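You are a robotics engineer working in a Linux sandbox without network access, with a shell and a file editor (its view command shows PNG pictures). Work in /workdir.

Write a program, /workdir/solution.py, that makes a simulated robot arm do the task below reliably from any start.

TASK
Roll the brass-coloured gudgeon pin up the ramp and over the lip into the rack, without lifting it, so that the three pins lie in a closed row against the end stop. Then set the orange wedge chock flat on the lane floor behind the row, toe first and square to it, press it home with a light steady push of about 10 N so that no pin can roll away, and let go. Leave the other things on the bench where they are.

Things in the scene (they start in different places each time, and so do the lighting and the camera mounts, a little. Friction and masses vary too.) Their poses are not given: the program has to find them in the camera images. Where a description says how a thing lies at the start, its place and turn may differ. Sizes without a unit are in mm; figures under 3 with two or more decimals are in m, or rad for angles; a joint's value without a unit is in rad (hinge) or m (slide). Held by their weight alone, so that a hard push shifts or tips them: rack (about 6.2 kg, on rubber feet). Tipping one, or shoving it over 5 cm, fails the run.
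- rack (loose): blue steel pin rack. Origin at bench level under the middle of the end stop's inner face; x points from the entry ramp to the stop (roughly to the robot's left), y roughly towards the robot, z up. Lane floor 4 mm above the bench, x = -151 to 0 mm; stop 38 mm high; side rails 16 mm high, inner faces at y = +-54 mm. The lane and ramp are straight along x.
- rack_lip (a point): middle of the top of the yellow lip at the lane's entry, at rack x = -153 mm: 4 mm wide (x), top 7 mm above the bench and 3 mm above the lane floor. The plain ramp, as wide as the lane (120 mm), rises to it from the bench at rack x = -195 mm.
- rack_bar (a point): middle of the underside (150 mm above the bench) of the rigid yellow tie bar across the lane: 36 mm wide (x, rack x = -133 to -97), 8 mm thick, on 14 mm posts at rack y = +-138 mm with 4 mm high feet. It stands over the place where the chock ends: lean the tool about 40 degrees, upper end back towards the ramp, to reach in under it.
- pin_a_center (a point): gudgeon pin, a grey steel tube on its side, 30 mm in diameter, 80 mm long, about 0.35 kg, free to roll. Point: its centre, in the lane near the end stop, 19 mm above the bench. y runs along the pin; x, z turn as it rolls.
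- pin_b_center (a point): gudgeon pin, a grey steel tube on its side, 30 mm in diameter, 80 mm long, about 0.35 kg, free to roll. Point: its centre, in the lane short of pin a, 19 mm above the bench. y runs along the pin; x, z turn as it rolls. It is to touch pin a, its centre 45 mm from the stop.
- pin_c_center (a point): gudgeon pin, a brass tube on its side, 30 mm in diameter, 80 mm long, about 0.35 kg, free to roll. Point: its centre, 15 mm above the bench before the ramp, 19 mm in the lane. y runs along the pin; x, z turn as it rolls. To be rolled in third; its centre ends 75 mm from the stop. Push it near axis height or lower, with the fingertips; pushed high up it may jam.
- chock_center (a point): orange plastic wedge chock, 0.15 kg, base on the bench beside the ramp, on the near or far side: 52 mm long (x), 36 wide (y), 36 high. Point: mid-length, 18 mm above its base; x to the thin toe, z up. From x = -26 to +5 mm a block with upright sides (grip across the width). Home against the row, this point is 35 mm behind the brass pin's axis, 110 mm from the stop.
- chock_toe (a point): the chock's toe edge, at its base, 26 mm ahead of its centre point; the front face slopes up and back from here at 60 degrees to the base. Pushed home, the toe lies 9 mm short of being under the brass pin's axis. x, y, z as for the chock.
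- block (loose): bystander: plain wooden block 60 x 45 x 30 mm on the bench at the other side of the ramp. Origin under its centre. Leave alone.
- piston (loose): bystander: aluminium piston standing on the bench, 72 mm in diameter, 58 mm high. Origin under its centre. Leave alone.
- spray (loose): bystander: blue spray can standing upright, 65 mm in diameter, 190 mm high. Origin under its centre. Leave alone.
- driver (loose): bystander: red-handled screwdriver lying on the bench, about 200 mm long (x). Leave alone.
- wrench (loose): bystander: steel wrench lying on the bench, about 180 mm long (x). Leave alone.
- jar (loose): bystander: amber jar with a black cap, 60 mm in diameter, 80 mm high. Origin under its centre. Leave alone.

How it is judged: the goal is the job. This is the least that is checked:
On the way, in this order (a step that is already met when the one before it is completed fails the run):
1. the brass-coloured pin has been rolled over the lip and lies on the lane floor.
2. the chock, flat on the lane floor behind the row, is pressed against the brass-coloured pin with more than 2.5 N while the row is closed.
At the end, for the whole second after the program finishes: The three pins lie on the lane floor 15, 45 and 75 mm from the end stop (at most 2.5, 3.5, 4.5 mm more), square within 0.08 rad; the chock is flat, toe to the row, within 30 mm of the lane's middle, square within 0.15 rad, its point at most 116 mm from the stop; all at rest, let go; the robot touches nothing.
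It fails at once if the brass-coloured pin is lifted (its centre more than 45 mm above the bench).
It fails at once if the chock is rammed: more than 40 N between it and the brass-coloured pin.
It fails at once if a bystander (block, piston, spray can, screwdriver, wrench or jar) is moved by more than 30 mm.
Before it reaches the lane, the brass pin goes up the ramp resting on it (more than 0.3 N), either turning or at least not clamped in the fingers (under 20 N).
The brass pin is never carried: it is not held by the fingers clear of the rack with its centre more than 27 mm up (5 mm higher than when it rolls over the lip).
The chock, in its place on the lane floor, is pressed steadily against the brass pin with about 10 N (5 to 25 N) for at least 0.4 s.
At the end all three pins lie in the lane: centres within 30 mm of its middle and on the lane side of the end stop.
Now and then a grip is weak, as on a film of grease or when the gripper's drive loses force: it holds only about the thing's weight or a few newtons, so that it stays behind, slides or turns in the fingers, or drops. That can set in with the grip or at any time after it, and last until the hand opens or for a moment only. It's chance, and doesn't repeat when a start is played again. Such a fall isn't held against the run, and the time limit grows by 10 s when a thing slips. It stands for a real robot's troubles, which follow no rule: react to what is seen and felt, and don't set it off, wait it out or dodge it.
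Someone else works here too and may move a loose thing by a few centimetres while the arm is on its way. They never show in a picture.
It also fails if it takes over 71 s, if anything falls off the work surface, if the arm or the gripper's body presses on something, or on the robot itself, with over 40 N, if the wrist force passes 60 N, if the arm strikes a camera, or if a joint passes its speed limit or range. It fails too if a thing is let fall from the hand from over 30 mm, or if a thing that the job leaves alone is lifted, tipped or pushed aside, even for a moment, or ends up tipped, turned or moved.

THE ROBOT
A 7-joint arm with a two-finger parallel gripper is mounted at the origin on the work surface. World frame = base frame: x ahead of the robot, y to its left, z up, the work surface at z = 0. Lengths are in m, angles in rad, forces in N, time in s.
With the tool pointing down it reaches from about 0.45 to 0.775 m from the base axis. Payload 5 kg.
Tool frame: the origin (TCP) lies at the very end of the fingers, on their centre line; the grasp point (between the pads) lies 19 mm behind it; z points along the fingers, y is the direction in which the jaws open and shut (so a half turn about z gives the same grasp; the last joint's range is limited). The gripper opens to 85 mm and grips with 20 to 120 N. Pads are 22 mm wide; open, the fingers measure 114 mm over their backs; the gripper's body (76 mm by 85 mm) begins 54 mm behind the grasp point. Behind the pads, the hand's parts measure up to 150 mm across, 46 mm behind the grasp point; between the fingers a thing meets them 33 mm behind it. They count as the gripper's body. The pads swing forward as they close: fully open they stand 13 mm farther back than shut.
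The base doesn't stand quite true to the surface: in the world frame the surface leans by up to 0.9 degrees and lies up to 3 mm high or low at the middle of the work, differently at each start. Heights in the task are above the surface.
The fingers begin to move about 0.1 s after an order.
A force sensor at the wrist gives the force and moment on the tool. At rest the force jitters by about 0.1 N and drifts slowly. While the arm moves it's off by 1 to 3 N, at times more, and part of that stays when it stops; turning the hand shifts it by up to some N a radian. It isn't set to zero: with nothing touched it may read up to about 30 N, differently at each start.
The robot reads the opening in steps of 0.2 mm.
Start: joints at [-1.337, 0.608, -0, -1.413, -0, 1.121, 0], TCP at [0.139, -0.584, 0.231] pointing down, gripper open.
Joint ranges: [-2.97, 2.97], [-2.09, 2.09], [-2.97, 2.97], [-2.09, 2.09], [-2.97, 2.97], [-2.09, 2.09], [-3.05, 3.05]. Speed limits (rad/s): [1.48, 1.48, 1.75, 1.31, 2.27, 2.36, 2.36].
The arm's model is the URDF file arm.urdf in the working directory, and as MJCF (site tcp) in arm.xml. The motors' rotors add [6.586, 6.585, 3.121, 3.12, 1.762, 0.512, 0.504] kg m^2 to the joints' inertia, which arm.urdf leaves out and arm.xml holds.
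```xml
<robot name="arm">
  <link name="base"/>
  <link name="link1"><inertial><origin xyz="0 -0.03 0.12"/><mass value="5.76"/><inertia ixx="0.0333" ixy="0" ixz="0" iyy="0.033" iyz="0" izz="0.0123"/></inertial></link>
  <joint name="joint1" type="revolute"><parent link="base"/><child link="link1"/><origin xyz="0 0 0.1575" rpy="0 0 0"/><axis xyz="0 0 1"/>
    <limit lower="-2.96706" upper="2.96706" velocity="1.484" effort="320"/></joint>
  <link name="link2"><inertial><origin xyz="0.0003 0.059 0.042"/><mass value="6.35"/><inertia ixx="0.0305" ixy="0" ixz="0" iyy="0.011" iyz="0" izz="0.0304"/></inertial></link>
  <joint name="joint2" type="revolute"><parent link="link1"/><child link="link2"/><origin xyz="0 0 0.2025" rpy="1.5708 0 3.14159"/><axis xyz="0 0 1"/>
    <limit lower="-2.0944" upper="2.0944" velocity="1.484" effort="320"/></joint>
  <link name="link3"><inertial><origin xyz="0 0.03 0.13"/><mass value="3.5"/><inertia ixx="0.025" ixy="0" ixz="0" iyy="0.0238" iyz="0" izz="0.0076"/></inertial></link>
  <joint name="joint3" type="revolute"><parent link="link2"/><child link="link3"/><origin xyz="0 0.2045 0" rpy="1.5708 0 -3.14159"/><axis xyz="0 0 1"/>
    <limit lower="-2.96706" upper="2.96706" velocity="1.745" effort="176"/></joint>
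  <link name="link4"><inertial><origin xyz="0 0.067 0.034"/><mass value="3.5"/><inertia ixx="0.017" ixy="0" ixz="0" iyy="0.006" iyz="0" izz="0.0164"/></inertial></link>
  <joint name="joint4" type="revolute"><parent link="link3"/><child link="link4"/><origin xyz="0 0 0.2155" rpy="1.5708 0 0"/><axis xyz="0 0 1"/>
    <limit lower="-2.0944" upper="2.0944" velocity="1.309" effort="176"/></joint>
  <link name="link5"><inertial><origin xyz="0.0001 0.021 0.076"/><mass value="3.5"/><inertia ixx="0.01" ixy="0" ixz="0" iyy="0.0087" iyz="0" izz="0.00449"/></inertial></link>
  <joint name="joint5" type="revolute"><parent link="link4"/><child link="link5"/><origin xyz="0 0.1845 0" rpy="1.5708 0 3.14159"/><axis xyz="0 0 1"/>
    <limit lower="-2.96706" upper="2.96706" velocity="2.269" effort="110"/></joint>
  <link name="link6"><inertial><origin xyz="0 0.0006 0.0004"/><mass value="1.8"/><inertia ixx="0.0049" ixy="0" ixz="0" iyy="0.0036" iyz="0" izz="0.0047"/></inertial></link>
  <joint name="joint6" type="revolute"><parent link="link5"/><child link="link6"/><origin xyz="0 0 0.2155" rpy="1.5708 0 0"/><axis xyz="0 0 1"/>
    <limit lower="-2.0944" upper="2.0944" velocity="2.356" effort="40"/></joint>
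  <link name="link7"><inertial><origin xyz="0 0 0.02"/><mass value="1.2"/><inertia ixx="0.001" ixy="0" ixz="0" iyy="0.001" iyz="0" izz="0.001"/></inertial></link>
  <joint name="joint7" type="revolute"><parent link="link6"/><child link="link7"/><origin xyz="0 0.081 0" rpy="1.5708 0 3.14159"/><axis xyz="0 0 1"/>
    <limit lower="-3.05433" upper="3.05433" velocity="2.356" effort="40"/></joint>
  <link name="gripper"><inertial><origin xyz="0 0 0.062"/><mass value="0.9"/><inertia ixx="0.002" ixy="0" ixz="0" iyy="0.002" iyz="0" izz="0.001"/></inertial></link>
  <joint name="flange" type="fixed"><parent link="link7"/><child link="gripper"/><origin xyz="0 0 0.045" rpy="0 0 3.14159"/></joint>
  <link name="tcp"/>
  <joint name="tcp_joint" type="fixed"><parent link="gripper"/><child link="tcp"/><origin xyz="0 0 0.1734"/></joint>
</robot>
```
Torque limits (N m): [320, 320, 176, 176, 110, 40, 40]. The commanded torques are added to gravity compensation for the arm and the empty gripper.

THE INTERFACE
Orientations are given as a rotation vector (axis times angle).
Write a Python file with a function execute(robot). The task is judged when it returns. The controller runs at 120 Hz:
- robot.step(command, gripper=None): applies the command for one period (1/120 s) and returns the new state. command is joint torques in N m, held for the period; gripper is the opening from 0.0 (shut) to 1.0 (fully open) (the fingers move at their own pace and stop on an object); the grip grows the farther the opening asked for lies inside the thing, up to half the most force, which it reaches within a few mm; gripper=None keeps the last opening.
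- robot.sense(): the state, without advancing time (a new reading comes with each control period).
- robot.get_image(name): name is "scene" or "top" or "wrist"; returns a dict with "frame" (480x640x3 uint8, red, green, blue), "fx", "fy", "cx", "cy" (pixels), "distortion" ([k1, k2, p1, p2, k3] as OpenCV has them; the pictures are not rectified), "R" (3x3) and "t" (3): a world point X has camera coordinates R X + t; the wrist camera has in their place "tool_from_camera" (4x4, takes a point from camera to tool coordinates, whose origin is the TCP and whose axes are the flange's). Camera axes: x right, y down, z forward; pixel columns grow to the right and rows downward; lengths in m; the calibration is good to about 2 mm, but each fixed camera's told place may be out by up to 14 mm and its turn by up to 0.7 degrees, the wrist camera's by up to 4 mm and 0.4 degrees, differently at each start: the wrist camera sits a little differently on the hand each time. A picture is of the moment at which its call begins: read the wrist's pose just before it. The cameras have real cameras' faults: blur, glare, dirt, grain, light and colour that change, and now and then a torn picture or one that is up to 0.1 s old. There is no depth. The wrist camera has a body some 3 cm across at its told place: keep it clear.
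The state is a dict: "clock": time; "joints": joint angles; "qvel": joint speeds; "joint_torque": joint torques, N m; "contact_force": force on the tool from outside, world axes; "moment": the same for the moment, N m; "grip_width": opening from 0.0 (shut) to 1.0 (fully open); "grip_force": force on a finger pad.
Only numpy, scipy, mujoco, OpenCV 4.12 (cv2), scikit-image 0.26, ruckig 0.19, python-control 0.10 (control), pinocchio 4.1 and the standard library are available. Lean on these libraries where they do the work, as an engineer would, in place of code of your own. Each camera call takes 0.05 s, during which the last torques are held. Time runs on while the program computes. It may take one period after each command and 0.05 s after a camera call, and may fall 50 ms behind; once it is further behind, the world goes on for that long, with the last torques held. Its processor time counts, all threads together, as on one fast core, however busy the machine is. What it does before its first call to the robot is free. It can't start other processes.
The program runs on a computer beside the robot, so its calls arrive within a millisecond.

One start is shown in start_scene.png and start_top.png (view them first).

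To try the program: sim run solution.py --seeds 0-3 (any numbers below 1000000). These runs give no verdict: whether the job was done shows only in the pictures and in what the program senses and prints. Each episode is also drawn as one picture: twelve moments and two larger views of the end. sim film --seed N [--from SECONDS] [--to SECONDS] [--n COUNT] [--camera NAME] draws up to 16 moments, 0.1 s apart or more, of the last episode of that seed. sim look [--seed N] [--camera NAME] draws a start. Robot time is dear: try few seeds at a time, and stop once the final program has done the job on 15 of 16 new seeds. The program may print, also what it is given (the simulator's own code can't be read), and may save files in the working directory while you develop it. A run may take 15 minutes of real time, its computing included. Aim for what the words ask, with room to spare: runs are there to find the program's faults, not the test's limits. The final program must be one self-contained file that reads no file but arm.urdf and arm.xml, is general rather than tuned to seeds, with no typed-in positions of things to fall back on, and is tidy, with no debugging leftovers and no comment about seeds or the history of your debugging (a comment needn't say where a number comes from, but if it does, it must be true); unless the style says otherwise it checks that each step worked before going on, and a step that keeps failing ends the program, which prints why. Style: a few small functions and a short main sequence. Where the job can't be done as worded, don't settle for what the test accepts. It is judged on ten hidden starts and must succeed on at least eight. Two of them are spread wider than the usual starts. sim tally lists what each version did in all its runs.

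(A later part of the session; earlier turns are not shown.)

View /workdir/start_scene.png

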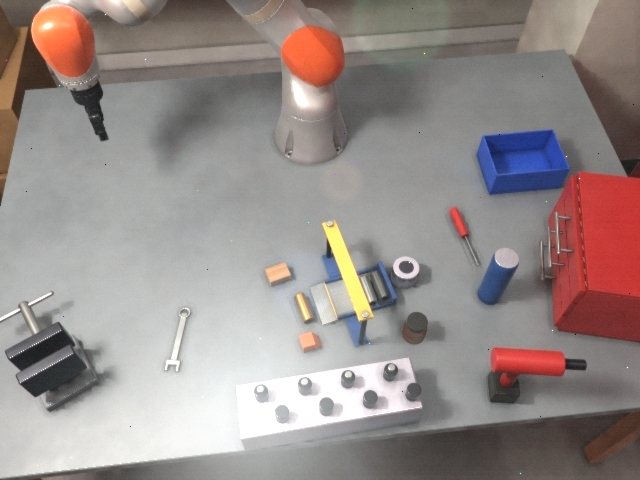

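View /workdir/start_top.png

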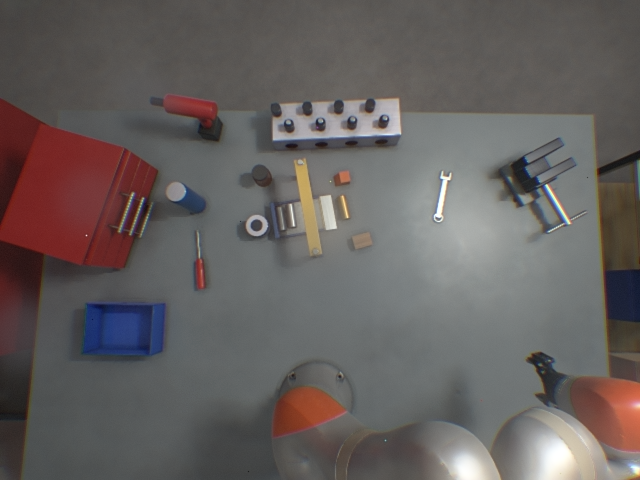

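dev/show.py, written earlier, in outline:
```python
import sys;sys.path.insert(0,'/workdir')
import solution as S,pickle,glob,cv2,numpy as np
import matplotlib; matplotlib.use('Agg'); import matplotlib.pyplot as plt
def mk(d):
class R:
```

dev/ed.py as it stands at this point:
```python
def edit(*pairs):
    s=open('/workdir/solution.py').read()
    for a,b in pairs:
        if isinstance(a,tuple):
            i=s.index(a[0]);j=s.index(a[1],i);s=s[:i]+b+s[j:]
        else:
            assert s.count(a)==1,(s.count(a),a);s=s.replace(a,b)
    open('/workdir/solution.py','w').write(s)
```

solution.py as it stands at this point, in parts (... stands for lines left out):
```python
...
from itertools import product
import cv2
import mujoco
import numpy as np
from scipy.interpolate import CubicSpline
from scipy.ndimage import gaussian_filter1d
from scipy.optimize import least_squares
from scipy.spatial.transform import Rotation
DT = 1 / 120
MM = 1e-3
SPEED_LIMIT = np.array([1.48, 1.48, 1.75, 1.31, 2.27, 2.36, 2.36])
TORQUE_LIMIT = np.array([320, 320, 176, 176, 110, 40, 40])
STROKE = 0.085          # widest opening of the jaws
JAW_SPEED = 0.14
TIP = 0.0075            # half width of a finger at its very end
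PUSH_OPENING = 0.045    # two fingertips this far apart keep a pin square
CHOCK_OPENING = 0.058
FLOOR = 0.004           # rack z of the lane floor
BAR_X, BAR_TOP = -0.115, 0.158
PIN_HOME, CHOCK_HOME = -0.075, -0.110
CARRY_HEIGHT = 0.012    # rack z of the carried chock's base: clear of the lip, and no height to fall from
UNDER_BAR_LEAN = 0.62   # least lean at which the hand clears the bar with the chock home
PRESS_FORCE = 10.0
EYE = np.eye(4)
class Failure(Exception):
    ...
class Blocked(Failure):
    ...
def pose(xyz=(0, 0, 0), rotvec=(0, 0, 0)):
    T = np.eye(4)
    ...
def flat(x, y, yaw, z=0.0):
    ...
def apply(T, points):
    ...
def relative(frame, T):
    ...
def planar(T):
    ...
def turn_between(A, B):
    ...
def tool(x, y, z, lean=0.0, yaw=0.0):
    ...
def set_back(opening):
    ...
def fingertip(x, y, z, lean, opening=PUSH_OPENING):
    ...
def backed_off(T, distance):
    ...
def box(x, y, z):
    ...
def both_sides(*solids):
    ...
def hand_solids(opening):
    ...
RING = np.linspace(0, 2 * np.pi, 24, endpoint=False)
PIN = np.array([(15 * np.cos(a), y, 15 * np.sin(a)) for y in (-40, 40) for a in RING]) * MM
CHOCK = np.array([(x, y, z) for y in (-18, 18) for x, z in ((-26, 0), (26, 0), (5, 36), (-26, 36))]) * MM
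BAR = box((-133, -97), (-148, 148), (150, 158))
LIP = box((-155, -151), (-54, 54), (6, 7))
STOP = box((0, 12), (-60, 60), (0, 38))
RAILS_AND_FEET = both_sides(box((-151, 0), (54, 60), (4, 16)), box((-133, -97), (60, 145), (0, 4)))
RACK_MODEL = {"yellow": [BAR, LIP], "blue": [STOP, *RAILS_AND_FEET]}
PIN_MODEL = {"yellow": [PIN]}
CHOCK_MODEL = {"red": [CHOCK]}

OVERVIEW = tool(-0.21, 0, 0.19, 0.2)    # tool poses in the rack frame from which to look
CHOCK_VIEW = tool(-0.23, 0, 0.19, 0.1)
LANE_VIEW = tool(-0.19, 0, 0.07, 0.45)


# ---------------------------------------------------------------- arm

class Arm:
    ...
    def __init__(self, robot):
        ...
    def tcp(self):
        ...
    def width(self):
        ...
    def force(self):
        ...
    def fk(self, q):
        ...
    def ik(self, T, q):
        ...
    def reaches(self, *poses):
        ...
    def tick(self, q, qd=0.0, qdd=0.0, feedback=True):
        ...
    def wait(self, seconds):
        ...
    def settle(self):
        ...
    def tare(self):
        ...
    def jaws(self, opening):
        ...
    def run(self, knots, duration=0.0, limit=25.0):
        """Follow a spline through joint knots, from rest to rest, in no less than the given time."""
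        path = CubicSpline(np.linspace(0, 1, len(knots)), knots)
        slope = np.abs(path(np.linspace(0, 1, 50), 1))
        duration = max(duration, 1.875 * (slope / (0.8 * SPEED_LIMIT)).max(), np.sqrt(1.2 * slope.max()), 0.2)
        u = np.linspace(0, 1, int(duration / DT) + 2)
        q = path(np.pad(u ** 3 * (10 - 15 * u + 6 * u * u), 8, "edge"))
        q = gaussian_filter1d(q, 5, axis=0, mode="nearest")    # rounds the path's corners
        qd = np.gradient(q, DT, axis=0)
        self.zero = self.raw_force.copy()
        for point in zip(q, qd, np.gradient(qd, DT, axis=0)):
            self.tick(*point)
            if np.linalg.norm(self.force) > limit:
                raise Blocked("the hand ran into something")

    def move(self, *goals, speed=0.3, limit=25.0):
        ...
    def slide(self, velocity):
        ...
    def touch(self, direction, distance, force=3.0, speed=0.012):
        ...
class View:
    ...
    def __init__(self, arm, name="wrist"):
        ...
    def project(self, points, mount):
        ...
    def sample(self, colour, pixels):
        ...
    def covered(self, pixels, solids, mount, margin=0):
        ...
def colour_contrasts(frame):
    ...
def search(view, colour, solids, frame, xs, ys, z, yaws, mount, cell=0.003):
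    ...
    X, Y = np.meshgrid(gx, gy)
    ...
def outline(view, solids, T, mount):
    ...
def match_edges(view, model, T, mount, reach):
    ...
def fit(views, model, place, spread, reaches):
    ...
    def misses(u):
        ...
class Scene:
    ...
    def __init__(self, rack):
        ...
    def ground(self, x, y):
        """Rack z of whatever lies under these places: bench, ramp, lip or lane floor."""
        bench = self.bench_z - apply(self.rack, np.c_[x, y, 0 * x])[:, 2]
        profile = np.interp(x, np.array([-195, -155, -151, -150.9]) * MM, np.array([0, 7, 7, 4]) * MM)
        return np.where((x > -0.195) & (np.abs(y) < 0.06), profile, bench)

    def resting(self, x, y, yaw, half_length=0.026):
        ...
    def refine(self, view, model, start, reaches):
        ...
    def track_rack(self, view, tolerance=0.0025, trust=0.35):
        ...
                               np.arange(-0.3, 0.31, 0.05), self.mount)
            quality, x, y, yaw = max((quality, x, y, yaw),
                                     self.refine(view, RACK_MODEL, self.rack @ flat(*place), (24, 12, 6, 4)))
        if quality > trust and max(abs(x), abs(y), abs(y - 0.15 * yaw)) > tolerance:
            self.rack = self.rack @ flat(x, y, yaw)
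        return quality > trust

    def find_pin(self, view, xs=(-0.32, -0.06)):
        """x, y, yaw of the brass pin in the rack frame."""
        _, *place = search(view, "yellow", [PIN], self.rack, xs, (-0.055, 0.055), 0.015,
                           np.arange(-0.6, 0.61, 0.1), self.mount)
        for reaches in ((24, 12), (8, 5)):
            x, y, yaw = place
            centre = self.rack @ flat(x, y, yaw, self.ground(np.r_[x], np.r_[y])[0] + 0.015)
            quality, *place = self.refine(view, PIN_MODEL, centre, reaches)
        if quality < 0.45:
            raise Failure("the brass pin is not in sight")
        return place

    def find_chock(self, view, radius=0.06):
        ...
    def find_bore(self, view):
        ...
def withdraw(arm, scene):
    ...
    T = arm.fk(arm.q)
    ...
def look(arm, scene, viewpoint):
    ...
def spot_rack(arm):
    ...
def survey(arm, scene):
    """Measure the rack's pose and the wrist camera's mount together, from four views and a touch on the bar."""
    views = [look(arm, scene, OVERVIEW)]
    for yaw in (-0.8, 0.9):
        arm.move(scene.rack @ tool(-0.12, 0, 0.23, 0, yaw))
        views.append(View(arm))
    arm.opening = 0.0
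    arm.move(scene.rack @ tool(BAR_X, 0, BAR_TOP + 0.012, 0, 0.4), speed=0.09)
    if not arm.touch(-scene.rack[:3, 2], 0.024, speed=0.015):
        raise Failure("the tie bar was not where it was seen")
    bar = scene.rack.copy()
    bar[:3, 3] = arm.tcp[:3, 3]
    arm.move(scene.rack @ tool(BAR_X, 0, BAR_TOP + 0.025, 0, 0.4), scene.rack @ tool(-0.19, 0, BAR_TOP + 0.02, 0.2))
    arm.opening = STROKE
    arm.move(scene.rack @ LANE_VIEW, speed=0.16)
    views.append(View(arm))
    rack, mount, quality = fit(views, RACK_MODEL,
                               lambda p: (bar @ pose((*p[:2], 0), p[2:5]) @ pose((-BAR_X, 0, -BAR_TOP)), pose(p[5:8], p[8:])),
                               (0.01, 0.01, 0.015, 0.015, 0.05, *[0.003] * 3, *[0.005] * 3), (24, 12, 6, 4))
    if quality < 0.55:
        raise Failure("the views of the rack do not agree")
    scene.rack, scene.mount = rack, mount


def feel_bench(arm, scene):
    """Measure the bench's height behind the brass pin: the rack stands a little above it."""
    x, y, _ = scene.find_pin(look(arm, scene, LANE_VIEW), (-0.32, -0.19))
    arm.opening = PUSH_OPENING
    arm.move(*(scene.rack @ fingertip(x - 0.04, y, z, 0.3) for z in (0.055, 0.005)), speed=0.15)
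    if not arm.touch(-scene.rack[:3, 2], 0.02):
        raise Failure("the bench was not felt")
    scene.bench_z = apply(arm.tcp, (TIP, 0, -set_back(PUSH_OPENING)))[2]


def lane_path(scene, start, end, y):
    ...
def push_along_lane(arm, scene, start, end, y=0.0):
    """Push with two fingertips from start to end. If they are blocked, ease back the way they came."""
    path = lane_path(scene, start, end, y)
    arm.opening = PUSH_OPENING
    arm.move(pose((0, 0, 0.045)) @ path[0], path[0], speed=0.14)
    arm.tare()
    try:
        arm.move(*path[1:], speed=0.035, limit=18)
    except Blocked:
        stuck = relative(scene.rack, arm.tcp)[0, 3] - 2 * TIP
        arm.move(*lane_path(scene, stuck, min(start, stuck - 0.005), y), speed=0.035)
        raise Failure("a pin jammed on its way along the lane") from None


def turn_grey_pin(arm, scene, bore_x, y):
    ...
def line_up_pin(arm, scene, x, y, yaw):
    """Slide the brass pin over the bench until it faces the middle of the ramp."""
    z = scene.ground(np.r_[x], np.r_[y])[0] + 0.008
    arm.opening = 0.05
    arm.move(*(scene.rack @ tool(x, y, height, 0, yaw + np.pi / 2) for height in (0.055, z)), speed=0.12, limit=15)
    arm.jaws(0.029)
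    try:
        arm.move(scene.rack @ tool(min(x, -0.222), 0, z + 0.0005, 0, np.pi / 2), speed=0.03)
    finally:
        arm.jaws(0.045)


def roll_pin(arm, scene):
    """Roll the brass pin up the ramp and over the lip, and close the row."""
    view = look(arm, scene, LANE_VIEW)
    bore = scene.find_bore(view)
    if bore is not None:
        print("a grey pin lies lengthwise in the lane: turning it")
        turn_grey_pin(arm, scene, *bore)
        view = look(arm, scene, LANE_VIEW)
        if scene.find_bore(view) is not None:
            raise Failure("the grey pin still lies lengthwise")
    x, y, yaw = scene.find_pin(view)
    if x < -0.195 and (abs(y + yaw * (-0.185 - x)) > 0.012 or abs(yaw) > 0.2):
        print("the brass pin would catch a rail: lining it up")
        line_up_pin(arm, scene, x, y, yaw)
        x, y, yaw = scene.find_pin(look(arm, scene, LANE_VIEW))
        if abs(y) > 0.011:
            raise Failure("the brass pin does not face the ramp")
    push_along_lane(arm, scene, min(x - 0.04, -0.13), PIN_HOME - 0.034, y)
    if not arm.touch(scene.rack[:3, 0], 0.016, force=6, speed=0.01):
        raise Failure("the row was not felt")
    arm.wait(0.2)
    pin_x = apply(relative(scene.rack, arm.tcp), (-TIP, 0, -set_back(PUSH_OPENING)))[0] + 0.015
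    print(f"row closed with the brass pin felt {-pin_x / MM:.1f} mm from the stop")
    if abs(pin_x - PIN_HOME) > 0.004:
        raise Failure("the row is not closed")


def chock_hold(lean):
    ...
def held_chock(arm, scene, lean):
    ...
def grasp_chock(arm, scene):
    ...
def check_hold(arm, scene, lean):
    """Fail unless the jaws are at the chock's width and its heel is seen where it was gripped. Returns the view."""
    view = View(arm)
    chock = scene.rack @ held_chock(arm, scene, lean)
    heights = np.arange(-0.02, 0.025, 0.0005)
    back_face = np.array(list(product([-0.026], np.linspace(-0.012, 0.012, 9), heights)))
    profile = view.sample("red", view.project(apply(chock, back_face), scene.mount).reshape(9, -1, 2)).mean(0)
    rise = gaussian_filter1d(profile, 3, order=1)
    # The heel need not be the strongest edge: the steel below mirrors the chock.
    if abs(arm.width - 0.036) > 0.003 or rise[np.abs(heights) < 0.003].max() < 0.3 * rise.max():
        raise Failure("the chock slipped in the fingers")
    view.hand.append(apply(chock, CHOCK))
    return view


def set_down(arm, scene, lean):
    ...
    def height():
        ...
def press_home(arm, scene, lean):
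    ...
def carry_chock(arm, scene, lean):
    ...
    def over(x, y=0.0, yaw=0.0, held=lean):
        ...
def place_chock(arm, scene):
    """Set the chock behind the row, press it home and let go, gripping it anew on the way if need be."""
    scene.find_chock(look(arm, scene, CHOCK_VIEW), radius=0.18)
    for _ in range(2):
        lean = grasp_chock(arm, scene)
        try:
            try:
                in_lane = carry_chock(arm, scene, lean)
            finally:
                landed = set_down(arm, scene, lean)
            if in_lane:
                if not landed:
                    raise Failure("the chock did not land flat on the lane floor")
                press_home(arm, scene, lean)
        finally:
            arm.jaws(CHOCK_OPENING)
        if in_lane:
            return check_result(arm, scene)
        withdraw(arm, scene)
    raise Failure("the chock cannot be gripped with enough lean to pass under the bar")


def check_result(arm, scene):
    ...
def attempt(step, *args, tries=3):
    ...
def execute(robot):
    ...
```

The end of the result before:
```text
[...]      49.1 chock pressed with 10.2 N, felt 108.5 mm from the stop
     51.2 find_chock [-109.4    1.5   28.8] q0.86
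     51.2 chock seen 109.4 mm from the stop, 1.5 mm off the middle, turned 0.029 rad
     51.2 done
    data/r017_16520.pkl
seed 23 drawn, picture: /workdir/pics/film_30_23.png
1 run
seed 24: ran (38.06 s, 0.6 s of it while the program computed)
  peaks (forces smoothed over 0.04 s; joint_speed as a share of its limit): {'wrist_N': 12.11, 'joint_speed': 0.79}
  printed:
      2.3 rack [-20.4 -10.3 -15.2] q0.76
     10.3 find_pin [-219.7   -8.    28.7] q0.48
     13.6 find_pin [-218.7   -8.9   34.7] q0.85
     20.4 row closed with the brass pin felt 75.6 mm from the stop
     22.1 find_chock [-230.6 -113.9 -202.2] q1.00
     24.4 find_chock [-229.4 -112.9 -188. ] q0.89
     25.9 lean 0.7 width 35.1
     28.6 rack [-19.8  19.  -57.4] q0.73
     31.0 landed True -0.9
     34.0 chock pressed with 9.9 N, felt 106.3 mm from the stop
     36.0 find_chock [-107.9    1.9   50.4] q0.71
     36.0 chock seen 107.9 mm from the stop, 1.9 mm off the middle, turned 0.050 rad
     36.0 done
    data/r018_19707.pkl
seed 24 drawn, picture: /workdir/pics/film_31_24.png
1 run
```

```bash
cd /workdir; python - <<'E'
import sys;sys.path.insert(0,'dev')
from show import *
a=S.Arm(R());fig,ax=plt.subplots(3,2,figsize=(16,9))
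for col,(r,t0,t1) in enumerate((('r004',15,18),('r006',14,26))):
    V,F,L,info=pickle.load(open(glob.glob(f'data/{r}*')[0],'rb'));L=L[(L[:,0]>t0)&(L[:,0]<t1)];rack=info['scene']['rack']
    P=np.array([S.relative(rack,a.fk(l[1:8]))[:3,3] for l in L])*1e3
    ax[0,col].plot(L[:,0],P[:,1:]);ax[0,col].set_ylim(-12,40);ax[1,col].plot(L[:,0],(L[:,8:11]-L[:10,8:11].mean(0))@rack[:3,:3]);ax[2,col].plot(L[:,0],L[:,11]*85,L[:,0],L[:,12])
[x.grid() for x in ax.ravel()];plt.tight_layout();plt.savefig('pl2.png')
E
python dev/show.py r018 4
```

View /workdir/pl2.png

View /workdir/m.png

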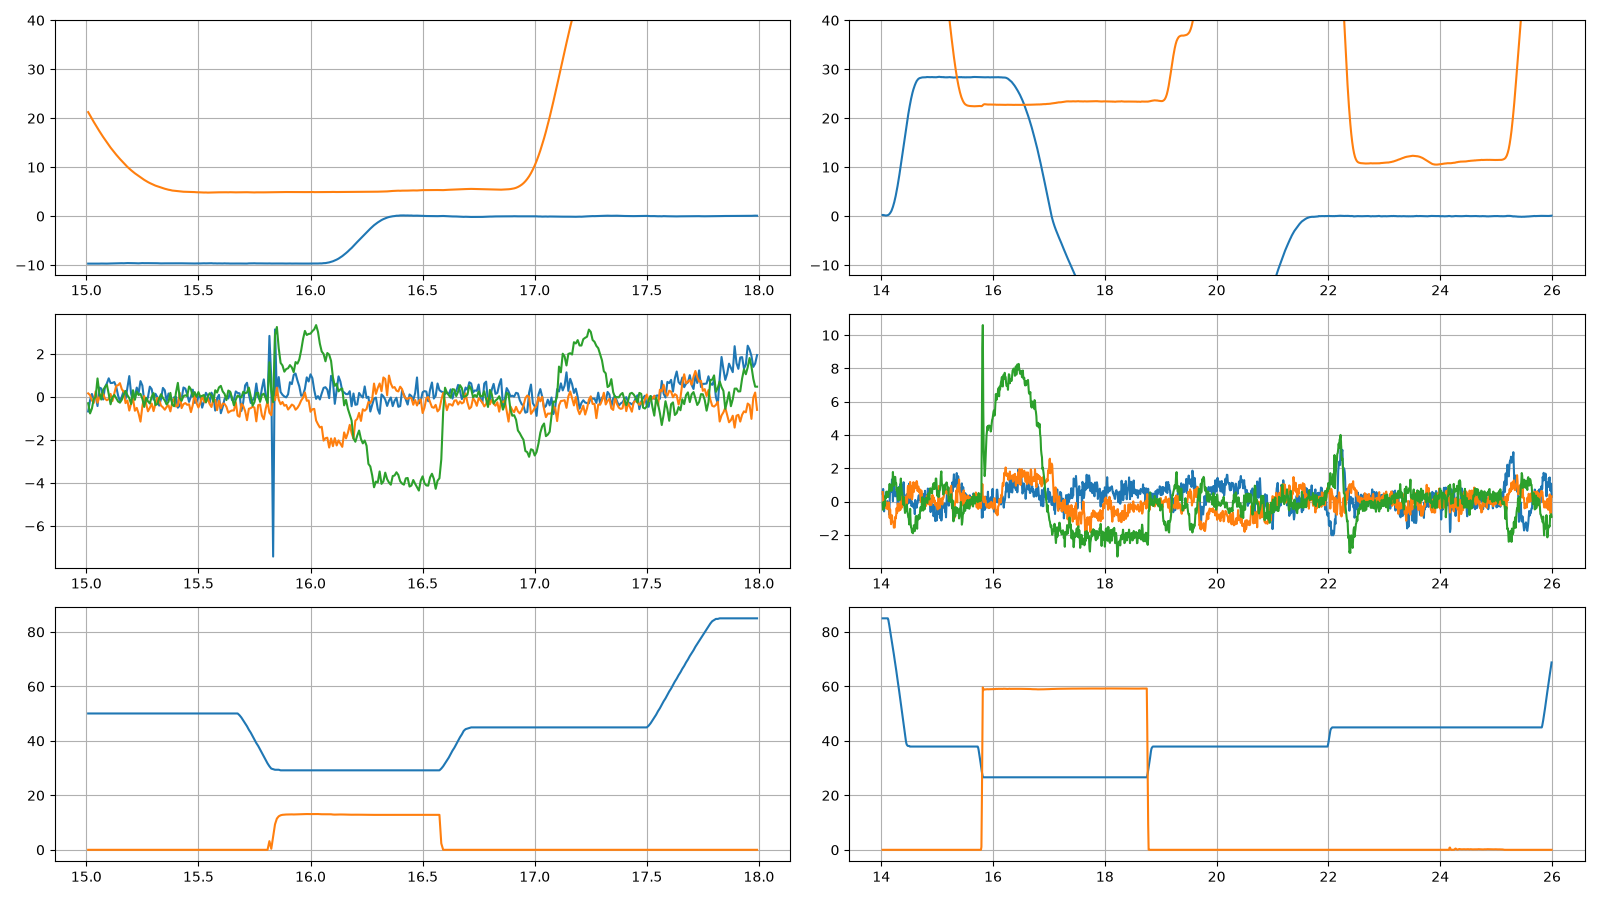

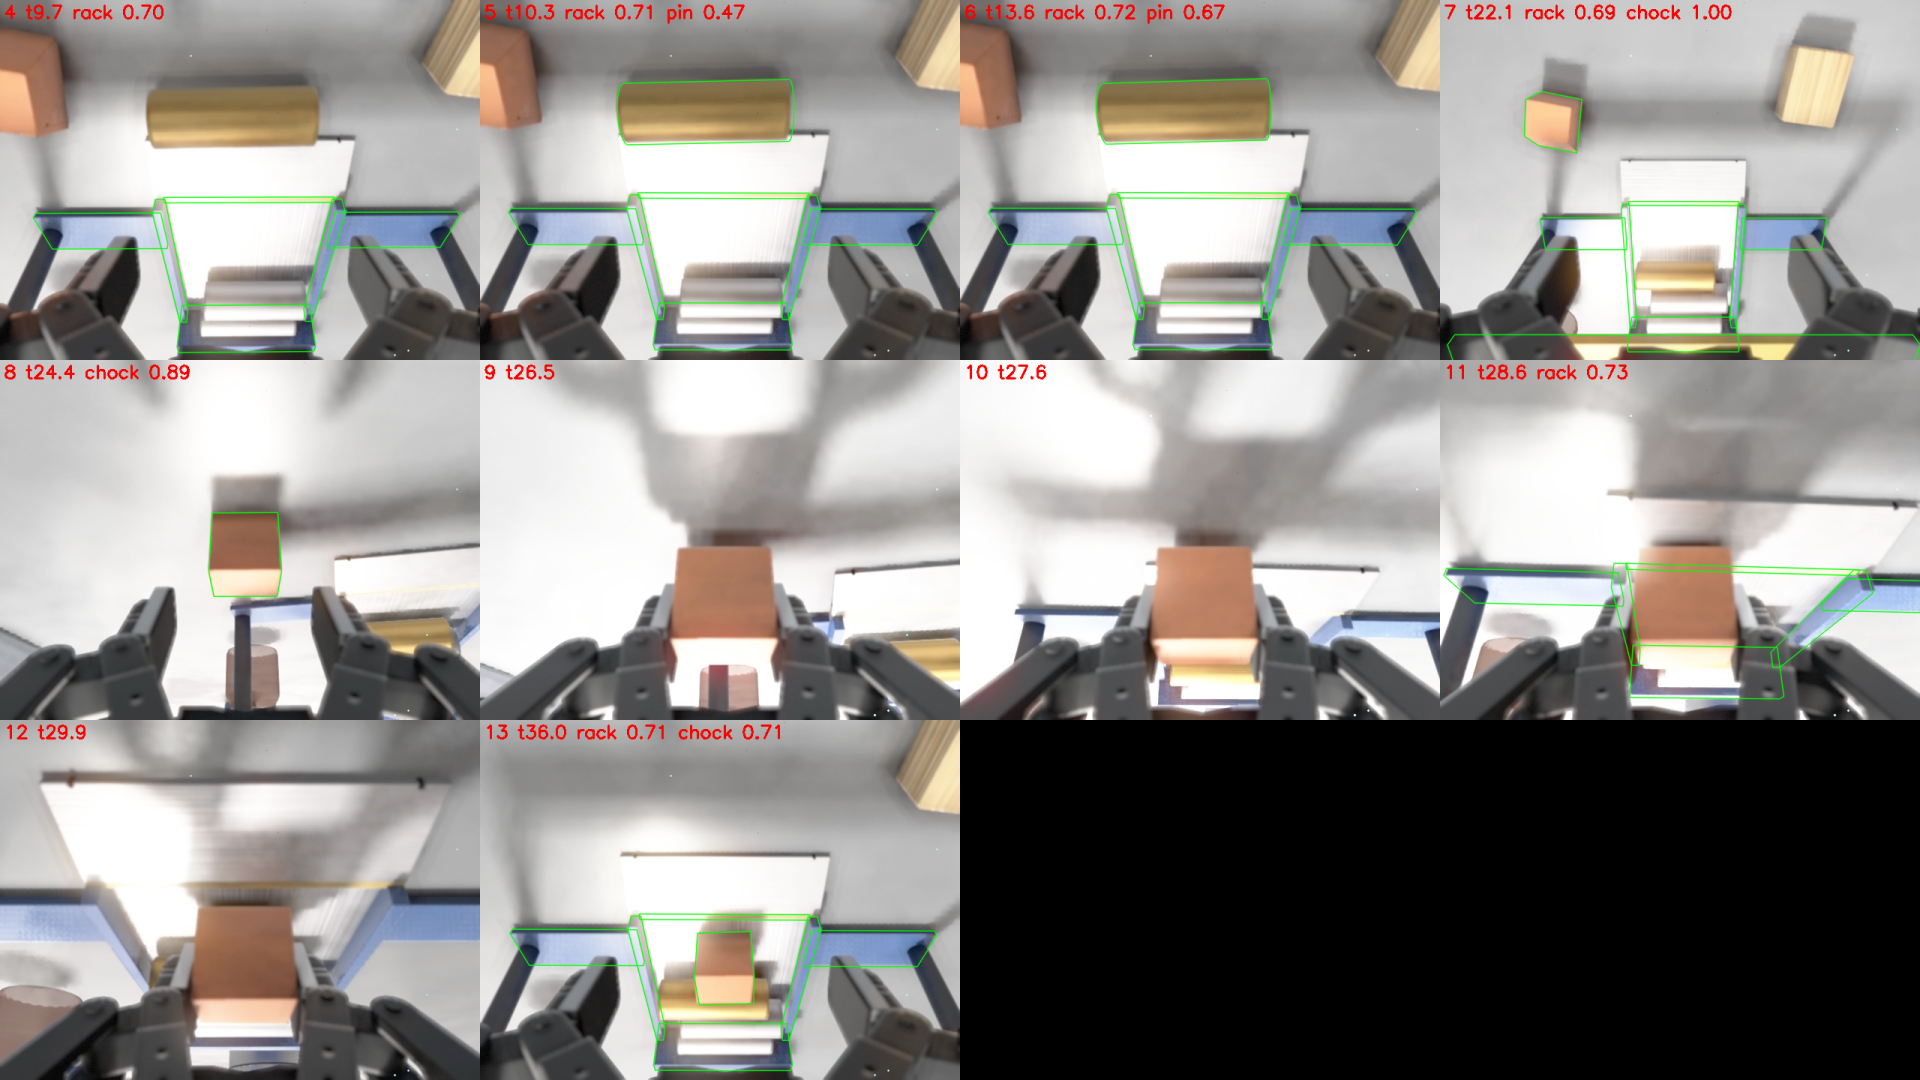

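```bash
cd /workdir; python - <<'E'
import sys;sys.path.insert(0,'dev')
from ed import edit
edit(
("z + 0.0005, 0, np.pi / 2)","z - 0.0001, 0, np.pi / 2)"),
("np.c_[x, y, 0 * x])[:, 2]","np.outer(x, (1, 0, 0)))[:, 2]    # rack and bench lean alike along y"),
("        if quality < 0.45:\n","        if quality < 0.3:\n"),
("    if quality < 0.55:\n        raise Failure(\"the views","    if quality < 0.45:\n        raise Failure(\"the views"),
("< 0.3 * rise.max()","< 0.5 * rise.max()"),
("""                raise Blocked("the hand ran into something")
""","""                away = self.force / np.linalg.norm(self.force)
                self.q = np.array(self.robot.sense()["joints"])
                for _ in range(10):
                    self.slide(0.015 * away)
                raise Blocked("the hand ran into something")
"""),
('''def feel_bench(arm, scene):''','''def locate_pin(arm, scene, view):
    """x, y, yaw of the brass pin from this view or, if it is not in it, from farther back."""
    try:
        return scene.find_pin(view)
    except Failure:
        return scene.find_pin(look(arm, scene, BENCH_VIEW))


def feel_bench(arm, scene):'''),
("scene.find_pin(look(arm, scene, LANE_VIEW), (-0.32, -0.19))","locate_pin(arm, scene, look(arm, scene, LANE_VIEW))"),
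("def find_pin(self, view, xs=(-0.32, -0.06)):","def find_pin(self, view):"),
("self.rack, xs, (-0.055, 0.055), 0.015,","self.rack, (-0.32, -0.06), (-0.06, 0.06), 0.015,"),
("    x, y, yaw = scene.find_pin(view)\n","    x, y, yaw = locate_pin(arm, scene, view)\n"),
("x, y, yaw = scene.find_pin(look(arm, scene, LANE_VIEW))","x, y, yaw = locate_pin(arm, scene, look(arm, scene, LANE_VIEW))"),
("for z in (0.055, 0.005)), speed=0.15)","for z in (0.055, 0.005)), speed=0.12, limit=15)"),
("path[0], speed=0.14)","path[0], speed=0.11, limit=15)"),
)
s=open('solution.py').read().replace("CHOCK_VIEW","BENCH_VIEW");open('solution.py','w').write(s)
E
sed -n '/^class Scene/,$p' solution.py
```

```text
class Scene:
    """What is known of the rack, the bench and the wrist camera's mount, and how to find things in a view."""

    def __init__(self, rack):
        self.rack, self.mount = rack, EYE
        self.bench_z = 0.0
        self.chock = None

    def ground(self, x, y):
        """Rack z of whatever lies under these places: bench, ramp, lip or lane floor."""
        bench = self.bench_z - apply(self.rack, np.outer(x, (1, 0, 0)))[:, 2]    # rack and bench lean alike along y
        profile = np.interp(x, np.array([-195, -155, -151, -150.9]) * MM, np.array([0, 7, 7, 4]) * MM)
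        return np.where((x > -0.195) & (np.abs(y) < 0.06), profile, bench)

    def resting(self, x, y, yaw, half_length=0.026):
        """World pose of a flat base lying on the ground at this place in the rack frame."""
        along, slopes = np.linspace(-half_length, half_length, 27), np.linspace(-0.25, 0.25, 201)
        heights = (self.ground(x + along * np.cos(yaw), y + along * np.sin(yaw)) - np.outer(slopes, along)).max(1)
        i = heights.argmin()
        return self.rack @ flat(x, y, yaw, heights[i]) @ pose(rotvec=(0, -slopes[i], 0))

    def refine(self, view, model, start, reaches):
        T, _, quality = fit([view], model, lambda p: (start @ flat(*p), self.mount), (0.02, 0.02, 0.3), reaches)
        return quality, *planar(relative(self.rack, T))

    def track_rack(self, view, tolerance=0.0025, trust=0.35):
        """Follow the rack if either end of its lane is seen to have moved. False if it is not seen well enough."""
        quality, x, y, yaw = self.refine(view, RACK_MODEL, self.rack, (8, 4))
        if quality < 0.65:
            _, *place = search(view, "blue", RAILS_AND_FEET, self.rack, (-0.06, 0.06), (-0.06, 0.06), 0.006,
                               np.arange(-0.3, 0.31, 0.05), self.mount)
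            quality, x, y, yaw = max((quality, x, y, yaw),
                                     self.refine(view, RACK_MODEL, self.rack @ flat(*place), (24, 12, 6, 4)))
        if quality > trust and max(abs(x), abs(y), abs(y - 0.15 * yaw)) > tolerance:
            self.rack = self.rack @ flat(x, y, yaw)
        return quality > trust

    def find_pin(self, view):
        """x, y, yaw of the brass pin in the rack frame."""
        _, *place = search(view, "yellow", [PIN], self.rack, (-0.32, -0.06), (-0.06, 0.06), 0.015,
                           np.arange(-0.6, 0.61, 0.1), self.mount)
        for reaches in ((24, 12), (8, 5)):
            x, y, yaw = place
            centre = self.rack @ flat(x, y, yaw, self.ground(np.r_[x], np.r_[y])[0] + 0.015)
            quality, *place = self.refine(view, PIN_MODEL, centre, reaches)
        if quality < 0.3:
            raise Failure("the brass pin is not in sight")
        return place

    def find_chock(self, view, radius=0.06):
        """x, y, yaw of the chock in the rack frame, searched for around the place where it was last known."""
        x0, y0, yaw = self.chock or (-0.22, 0.0, 0.0)
        best = (0.0,)
        if self.chock:
            quality, *place = self.refine(view, CHOCK_MODEL, self.resting(*self.chock), (8, 4))
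            best = (quality + 0.1, *place)    # it has most likely stayed put
        spots = [search(view, colour, [box((-20, 20), (-18, 18), (0,))], self.rack, (x0 - radius, min(x0 + radius, -0.1)),
                        (y0 - radius, y0 + radius), 0.018, [0], self.mount)[1:3] for colour in ("orange", "red")]
        # The outline is much alike from both ends, so large turns are tried only if no small one fits.
        for turn, shift, (x, y) in [*product((0, -0.4, 0.4), (0, 0.015, -0.015), spots),
                                    *product((-0.9, 0.9, -1.5, 1.5, np.pi), (0,), spots[:1])]:
            if best[0] > (0.85 if abs(turn) < 0.5 else 0.6):
                break
            _, *place = self.refine(view, CHOCK_MODEL, self.resting(x + shift, y, yaw + turn), (28, 14))
            found = self.refine(view, CHOCK_MODEL, self.resting(*place), (8, 4))
            if found[1] < CHOCK_HOME + 0.005:
                best = max(best, found)
        if best[0] < 0.55:
            raise Failure("the chock is not in sight, standing on its base")
        self.chock = best[1:]
        return self.chock

    def find_bore(self, view):
        """x, y of the dark bore of a pin that lies lengthwise in the lane, or None."""
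        places = np.array(list(product(np.arange(-0.165, -0.1, MM), np.arange(-0.044, 0.044, MM), [FLOOR + 0.015])))
        circle = np.c_[0 * RING, np.cos(RING), np.sin(RING)][::2]
        inner, outer = (view.sample("grey", view.project(apply(self.rack, (places[:, None] + r * circle).reshape(-1, 3)),
                                                        self.mount).reshape(len(places), -1, 2)) for r in (0.0045, 0.0105))
        contrast = outer.min(1) - inner.max(1)
        if contrast.max() < 0.15:
            return None
        return places[contrast > 0.8 * contrast.max(), :2].mean(0)


# ---------------------------------------------------------------- the job

def withdraw(arm, scene):
    """Draw the fingers back along their own line until they are above everything on the bench."""
    T = arm.fk(arm.q)
    rise = 0.055 - relative(scene.rack, T)[2, 3]
    if rise > 0.005:
        arm.move(backed_off(T, rise / -T[2, 2]), speed=0.12)


def look(arm, scene, viewpoint):
    """Look from a pose in the rack frame, following the rack if it has been moved."""
    withdraw(arm, scene)
    arm.opening = STROKE
    arm.move(scene.rack @ viewpoint)
    arm.wait(max(0, STROKE - arm.width) / JAW_SPEED)
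    view = View(arm)
    if not scene.track_rack(view):
        raise Failure("the rack is not in sight")
    return view


def spot_rack(arm):
    """Rough pose of the rack from its tie bar in the top camera."""
    contrast, x, y, yaw = search(View(arm, "top"), "yellow", [BAR - (BAR_X, 0, 0)], EYE, (0.35, 0.8), (-0.4, 0.4),
                                 BAR_TOP, np.radians(np.arange(45, 136, 3)), EYE, cell=0.005)
    if contrast < 0.04:
        raise Failure("the rack's tie bar is not in sight")
    return flat(x, y, yaw) @ pose((-BAR_X, 0, 0))


def survey(arm, scene):
    """Measure the rack's pose and the wrist camera's mount together, from four views and a touch on the bar."""
    views = [look(arm, scene, OVERVIEW)]
    for yaw in (-0.8, 0.9):
        arm.move(scene.rack @ tool(-0.12, 0, 0.23, 0, yaw))
        views.append(View(arm))
    arm.opening = 0.0
    arm.move(scene.rack @ tool(BAR_X, 0, BAR_TOP + 0.012, 0, 0.4), speed=0.09)
    if not arm.touch(-scene.rack[:3, 2], 0.024, speed=0.015):
        raise Failure("the tie bar was not where it was seen")
    bar = scene.rack.copy()
    bar[:3, 3] = arm.tcp[:3, 3]
    arm.move(scene.rack @ tool(BAR_X, 0, BAR_TOP + 0.025, 0, 0.4), scene.rack @ tool(-0.19, 0, BAR_TOP + 0.02, 0.2))
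    arm.opening = STROKE
    arm.move(scene.rack @ LANE_VIEW, speed=0.16)
    views.append(View(arm))
    rack, mount, quality = fit(views, RACK_MODEL,
                               lambda p: (bar @ pose((*p[:2], 0), p[2:5]) @ pose((-BAR_X, 0, -BAR_TOP)), pose(p[5:8], p[8:])),
                               (0.01, 0.01, 0.015, 0.015, 0.05, *[0.003] * 3, *[0.005] * 3), (24, 12, 6, 4))
    if quality < 0.45:
        raise Failure("the views of the rack do not agree")
    scene.rack, scene.mount = rack, mount


def locate_pin(arm, scene, view):
    """x, y, yaw of the brass pin from this view or, if it is not in it, from farther back."""
    try:
        return scene.find_pin(view)
    except Failure:
        return scene.find_pin(look(arm, scene, BENCH_VIEW))


def feel_bench(arm, scene):
    """Measure the bench's height behind the brass pin: the rack stands a little above it."""
    x, y, _ = locate_pin(arm, scene, look(arm, scene, LANE_VIEW))
    arm.opening = PUSH_OPENING
    arm.move(*(scene.rack @ fingertip(x - 0.04, y, z, 0.3) for z in (0.055, 0.005)), speed=0.12, limit=15)
    if not arm.touch(-scene.rack[:3, 2], 0.02):
        raise Failure("the bench was not felt")
    scene.bench_z = apply(arm.tcp, (TIP, 0, -set_back(PUSH_OPENING)))[2]


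def lane_path(scene, start, end, y):
    """Tool poses for the fingertips to skim the bench, ramp, lip and lane, leaning more towards the bar."""
    bench = scene.ground(np.r_[-0.22], np.r_[0.0])[0]
    xs = np.linspace(start, end, 12)
    zs = np.interp(xs, np.array([-215, -199, -157, -147, -130]) * MM, [bench + 0.004, 0.004, 0.0105, 0.0105, 0.008])
    leans = np.interp(xs, np.array([-240, -170, -102, -85]) * MM, [0.35, 0.5, 0.72, 0.8])
    return [scene.rack @ fingertip(x, y * np.clip((-0.1 - x) / 0.1, 0, 1), z, lean) for x, z, lean in zip(xs, zs, leans)]


def push_along_lane(arm, scene, start, end, y=0.0):
    """Push with two fingertips from start to end. If they are blocked, ease back the way they came."""
    path = lane_path(scene, start, end, y)
    arm.opening = PUSH_OPENING
    arm.move(pose((0, 0, 0.045)) @ path[0], path[0], speed=0.11, limit=15)
    arm.tare()
    try:
        arm.move(*path[1:], speed=0.035, limit=18)
    except Blocked:
        stuck = relative(scene.rack, arm.tcp)[0, 3] - 2 * TIP
        arm.move(*lane_path(scene, stuck, min(start, stuck - 0.005), y), speed=0.035)
        raise Failure("a pin jammed on its way along the lane") from None


def turn_grey_pin(arm, scene, bore_x, y):
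    """Turn a grey pin that lies lengthwise most of the way in the fingers, then push it across the lane."""
    hold = tool(-0.024, 0, -0.0015, 0.8)    # near the pin's end, in a frame at its centre with x along it
    if abs(y) > 0.026:                      # no room for a finger beside the rail: pinch it above the rail
        hold = pose((0, 0, 0.005)) @ hold
    for turn in (-1.2, 1.2, -1.0, 1.0, -0.8, 0.8):
        # Rolling the hand about the pin as it turns keeps the wrist back from the bar.
        path = [scene.rack @ flat(-0.104 - 0.006 * s, 0, turn * s, FLOOR + 0.016) @ pose(rotvec=(-0.21 * turn * s * s, 0, 0)) @ hold
                for s in np.linspace(0, 1, 7)]
        if arm.reaches(*path, backed_off(path[-1], 0.06)):
            break
    grip = scene.rack @ flat(bore_x + 0.04, y, 0, FLOOR + 0.015) @ hold
    arm.opening = 0.038
    arm.move(backed_off(grip, 0.055))
    arm.move(grip, speed=0.08, limit=12)
    arm.jaws(0.024)
    try:
        if arm.width < 0.025:
            raise Failure("the grey pin was missed")
        arm.move(*path, speed=0.06)
    finally:
        arm.jaws(0.038)
        arm.move(arm.fk(arm.q) @ np.linalg.inv(hold) @ pose((0, 0, 0.014)) @ hold, speed=0.05)
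    withdraw(arm, scene)
    arm.move(scene.rack @ LANE_VIEW)
    push_along_lane(arm, scene, -0.165, -0.09)


def line_up_pin(arm, scene, x, y, yaw):
    """Slide the brass pin over the bench until it faces the middle of the ramp."""
    z = scene.ground(np.r_[x], np.r_[y])[0] + 0.008
    arm.opening = 0.05
    arm.move(*(scene.rack @ tool(x, y, height, 0, yaw + np.pi / 2) for height in (0.055, z)), speed=0.12, limit=15)
    arm.jaws(0.029)
    try:
        arm.move(scene.rack @ tool(min(x, -0.222), 0, z - 0.0001, 0, np.pi / 2), speed=0.03)
    finally:
        arm.jaws(0.045)


def roll_pin(arm, scene):
    """Roll the brass pin up the ramp and over the lip, and close the row."""
    view = look(arm, scene, LANE_VIEW)
    bore = scene.find_bore(view)
    if bore is not None:
        print("a grey pin lies lengthwise in the lane: turning it")
        turn_grey_pin(arm, scene, *bore)
        view = look(arm, scene, LANE_VIEW)
        if scene.find_bore(view) is not None:
            raise Failure("the grey pin still lies lengthwise")
    x, y, yaw = locate_pin(arm, scene, view)
    if x < -0.195 and (abs(y + yaw * (-0.185 - x)) > 0.012 or abs(yaw) > 0.2):
        print("the brass pin would catch a rail: lining it up")
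        line_up_pin(arm, scene, x, y, yaw)
        x, y, yaw = locate_pin(arm, scene, look(arm, scene, LANE_VIEW))
        if abs(y) > 0.011:
            raise Failure("the brass pin does not face the ramp")
    push_along_lane(arm, scene, min(x - 0.04, -0.13), PIN_HOME - 0.034, y)
    if not arm.touch(scene.rack[:3, 0], 0.016, force=6, speed=0.01):
        raise Failure("the row was not felt")
    arm.wait(0.2)
    pin_x = apply(relative(scene.rack, arm.tcp), (-TIP, 0, -set_back(PUSH_OPENING)))[0] + 0.015
    print(f"row closed with the brass pin felt {-pin_x / MM:.1f} mm from the stop")
    if abs(pin_x - PIN_HOME) > 0.004:
        raise Failure("the row is not closed")


def chock_hold(lean):
    """Tool pose in the chock's frame."""
    return tool(0.002, 0, 0.011, lean)


def held_chock(arm, scene, lean):
    """Pose in the rack frame of a chock that has not slipped since it was gripped."""
    return relative(scene.rack, arm.tcp @ np.linalg.inv(chock_hold(lean)))


def grasp_chock(arm, scene):
    """Grip the chock with as much lean as the arm can reach there. Returns that lean."""
    arm.opening = CHOCK_OPENING
    for _ in range(3):
        x, y, yaw = scene.chock
        holds = {lean: scene.resting(x, y, yaw) @ chock_hold(lean) for lean in (0.7, UNDER_BAR_LEAN, 0.4, 0.25, 0.1)}
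        lean = next((lean for lean, T in holds.items() if arm.reaches(T, backed_off(T, 0.06))), None)
        if lean is None:
            raise Failure("the chock is out of reach")
        if x > -0.18:
            arm.move(scene.rack @ LANE_VIEW)
        arm.move(backed_off(holds[lean], 0.06))
        if np.hypot(*np.subtract(scene.find_chock(View(arm))[:2], (x, y))) < 0.008:
            break
    arm.move(scene.resting(*scene.chock) @ chock_hold(lean), speed=0.08, limit=15)
    arm.jaws(0.03)
    return lean


def check_hold(arm, scene, lean):
    """Fail unless the jaws are at the chock's width and its heel is seen where it was gripped. Returns the view."""
    view = View(arm)
    chock = scene.rack @ held_chock(arm, scene, lean)
    heights = np.arange(-0.02, 0.025, 0.0005)
    back_face = np.array(list(product([-0.026], np.linspace(-0.012, 0.012, 9), heights)))
    profile = view.sample("red", view.project(apply(chock, back_face), scene.mount).reshape(9, -1, 2)).mean(0)
    rise = gaussian_filter1d(profile, 3, order=1)
    # The heel need not be the strongest edge: the steel below mirrors the chock.
    if abs(arm.width - 0.036) > 0.003 or rise[np.abs(heights) < 0.003].max() < 0.5 * rise.max():
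        raise Failure("the chock slipped in the fingers")
    view.hand.append(apply(chock, CHOCK))
    return view


def set_down(arm, scene, lean):
    """Lower the held chock until it touches. True if it does so at the height where it should lie flat."""
    def height():
        return (arm.tcp - scene.resting(*scene.chock) @ chock_hold(lean))[2, 3]

    scene.chock = planar(held_chock(arm, scene, lean))
    return arm.touch(-scene.rack[:3, 2], height() + 0.003, force=2.5) and height() < 0.0025


def press_home(arm, scene, lean):
    """Keeping the chock lightly on the floor, push it against the row until the force has been steady for a second."""
    forward, up, steady = scene.rack[:3, 0], scene.rack[:3, 2], 0.0
    for _ in range(int(5 / DT)):
        force = -arm.force @ forward
        arm.slide(np.clip(0.001 * (PRESS_FORCE - force), -0.01, 0.008) * forward
                  + np.clip(0.0005 * (arm.force @ up - 1.0), -0.001, 0.003) * up)
        x = held_chock(arm, scene, lean)[0, 3]
        if x > CHOCK_HOME + 0.009:    # any farther and the fingers themselves would reach the pin
            raise Failure("the chock slipped in the fingers while being pressed")
        scene.chock = (min(x, CHOCK_HOME), 0.0, 0.0)
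        steady = steady + DT if abs(force - PRESS_FORCE) < 2 else 0.0
        if steady > 1.0:
            print(f"chock pressed with {force:.1f} N, felt {-x / MM:.1f} mm from the stop")
            arm.move(pose(-0.0005 * forward) @ arm.fk(arm.q))
            return
    raise Failure("the push on the chock did not become steady")


def carry_chock(arm, scene, lean):
    """Carry the chock low to the foot of the ramp and, if the lean allows, on into the lane. True if it is there."""
    def over(x, y=0.0, yaw=0.0, held=lean):
        return scene.rack @ flat(x, y, yaw, CARRY_HEIGHT) @ chock_hold(held)

    x, y, yaw = planar(held_chock(arm, scene, lean))
    on_rack = x > -0.21 and abs(y) < 0.04
    if not (on_rack and x > CHOCK_HOME - 0.014):
        arm.move(over(x, y, yaw), speed=0.05)
        check_hold(arm, scene, lean)
    if not on_rack:
        leaning = max(lean, UNDER_BAR_LEAN)
        turn = next((turn for turn in (0, -0.2, -0.4) if arm.reaches(backed_off(over(-0.23, 0, turn, leaning), 0.06))), -0.6)
        arm.move(over(-0.23, 0, turn), speed=0.12, limit=15)
        check_hold(arm, scene, lean)
        if lean < UNDER_BAR_LEAN:
            return False
    if x < -0.18 or not on_rack:
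        arm.move(over(-0.175), speed=0.09, limit=12)
        scene.track_rack(check_hold(arm, scene, lean), tolerance=0.005, trust=0.65)
    arm.move(over(CHOCK_HOME - 0.008), speed=0.05, limit=12)
    check_hold(arm, scene, lean)
    return True


def place_chock(arm, scene):
    """Set the chock behind the row, press it home and let go, gripping it anew on the way if need be."""
    scene.find_chock(look(arm, scene, BENCH_VIEW), radius=0.18)
    for _ in range(2):
        lean = grasp_chock(arm, scene)
        try:
            try:
                in_lane = carry_chock(arm, scene, lean)
            finally:
                landed = set_down(arm, scene, lean)
            if in_lane:
                if not landed:
                    raise Failure("the chock did not land flat on the lane floor")
                press_home(arm, scene, lean)
        finally:
            arm.jaws(CHOCK_OPENING)
        if in_lane:
            return check_result(arm, scene)
        withdraw(arm, scene)
    raise Failure("the chock cannot be gripped with enough lean to pass under the bar")


def check_result(arm, scene):
    x, y, yaw = scene.find_chock(look(arm, scene, LANE_VIEW))
    print(f"chock seen {-x / MM:.1f} mm from the stop, {y / MM:.1f} mm off the middle, turned {yaw:.3f} rad")
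    if x < CHOCK_HOME - 0.004 or abs(y) > 0.02 or abs(yaw) > 0.1:
        raise Failure("the chock is not home")


def attempt(step, *args, tries=3):
    for _ in range(tries):
        try:
            return step(*args)
        except Failure as failure:
            print(f"{step.__name__}: {failure}")
    raise Failure(f"{step.__name__} failed {tries} times")


def execute(robot):
    arm = Arm(robot)
    try:
        scene = Scene(attempt(spot_rack, arm))
        arm.run([arm.q, arm.ik(scene.rack @ backed_off(OVERVIEW, 0.03), arm.q)])
        attempt(survey, arm, scene)
        attempt(feel_bench, arm, scene)
        attempt(roll_pin, arm, scene)
        attempt(place_chock, arm, scene, tries=5)
        print("done")
    except Failure as failure:
        print(f"gave up: {failure}")
    arm.settle()
```

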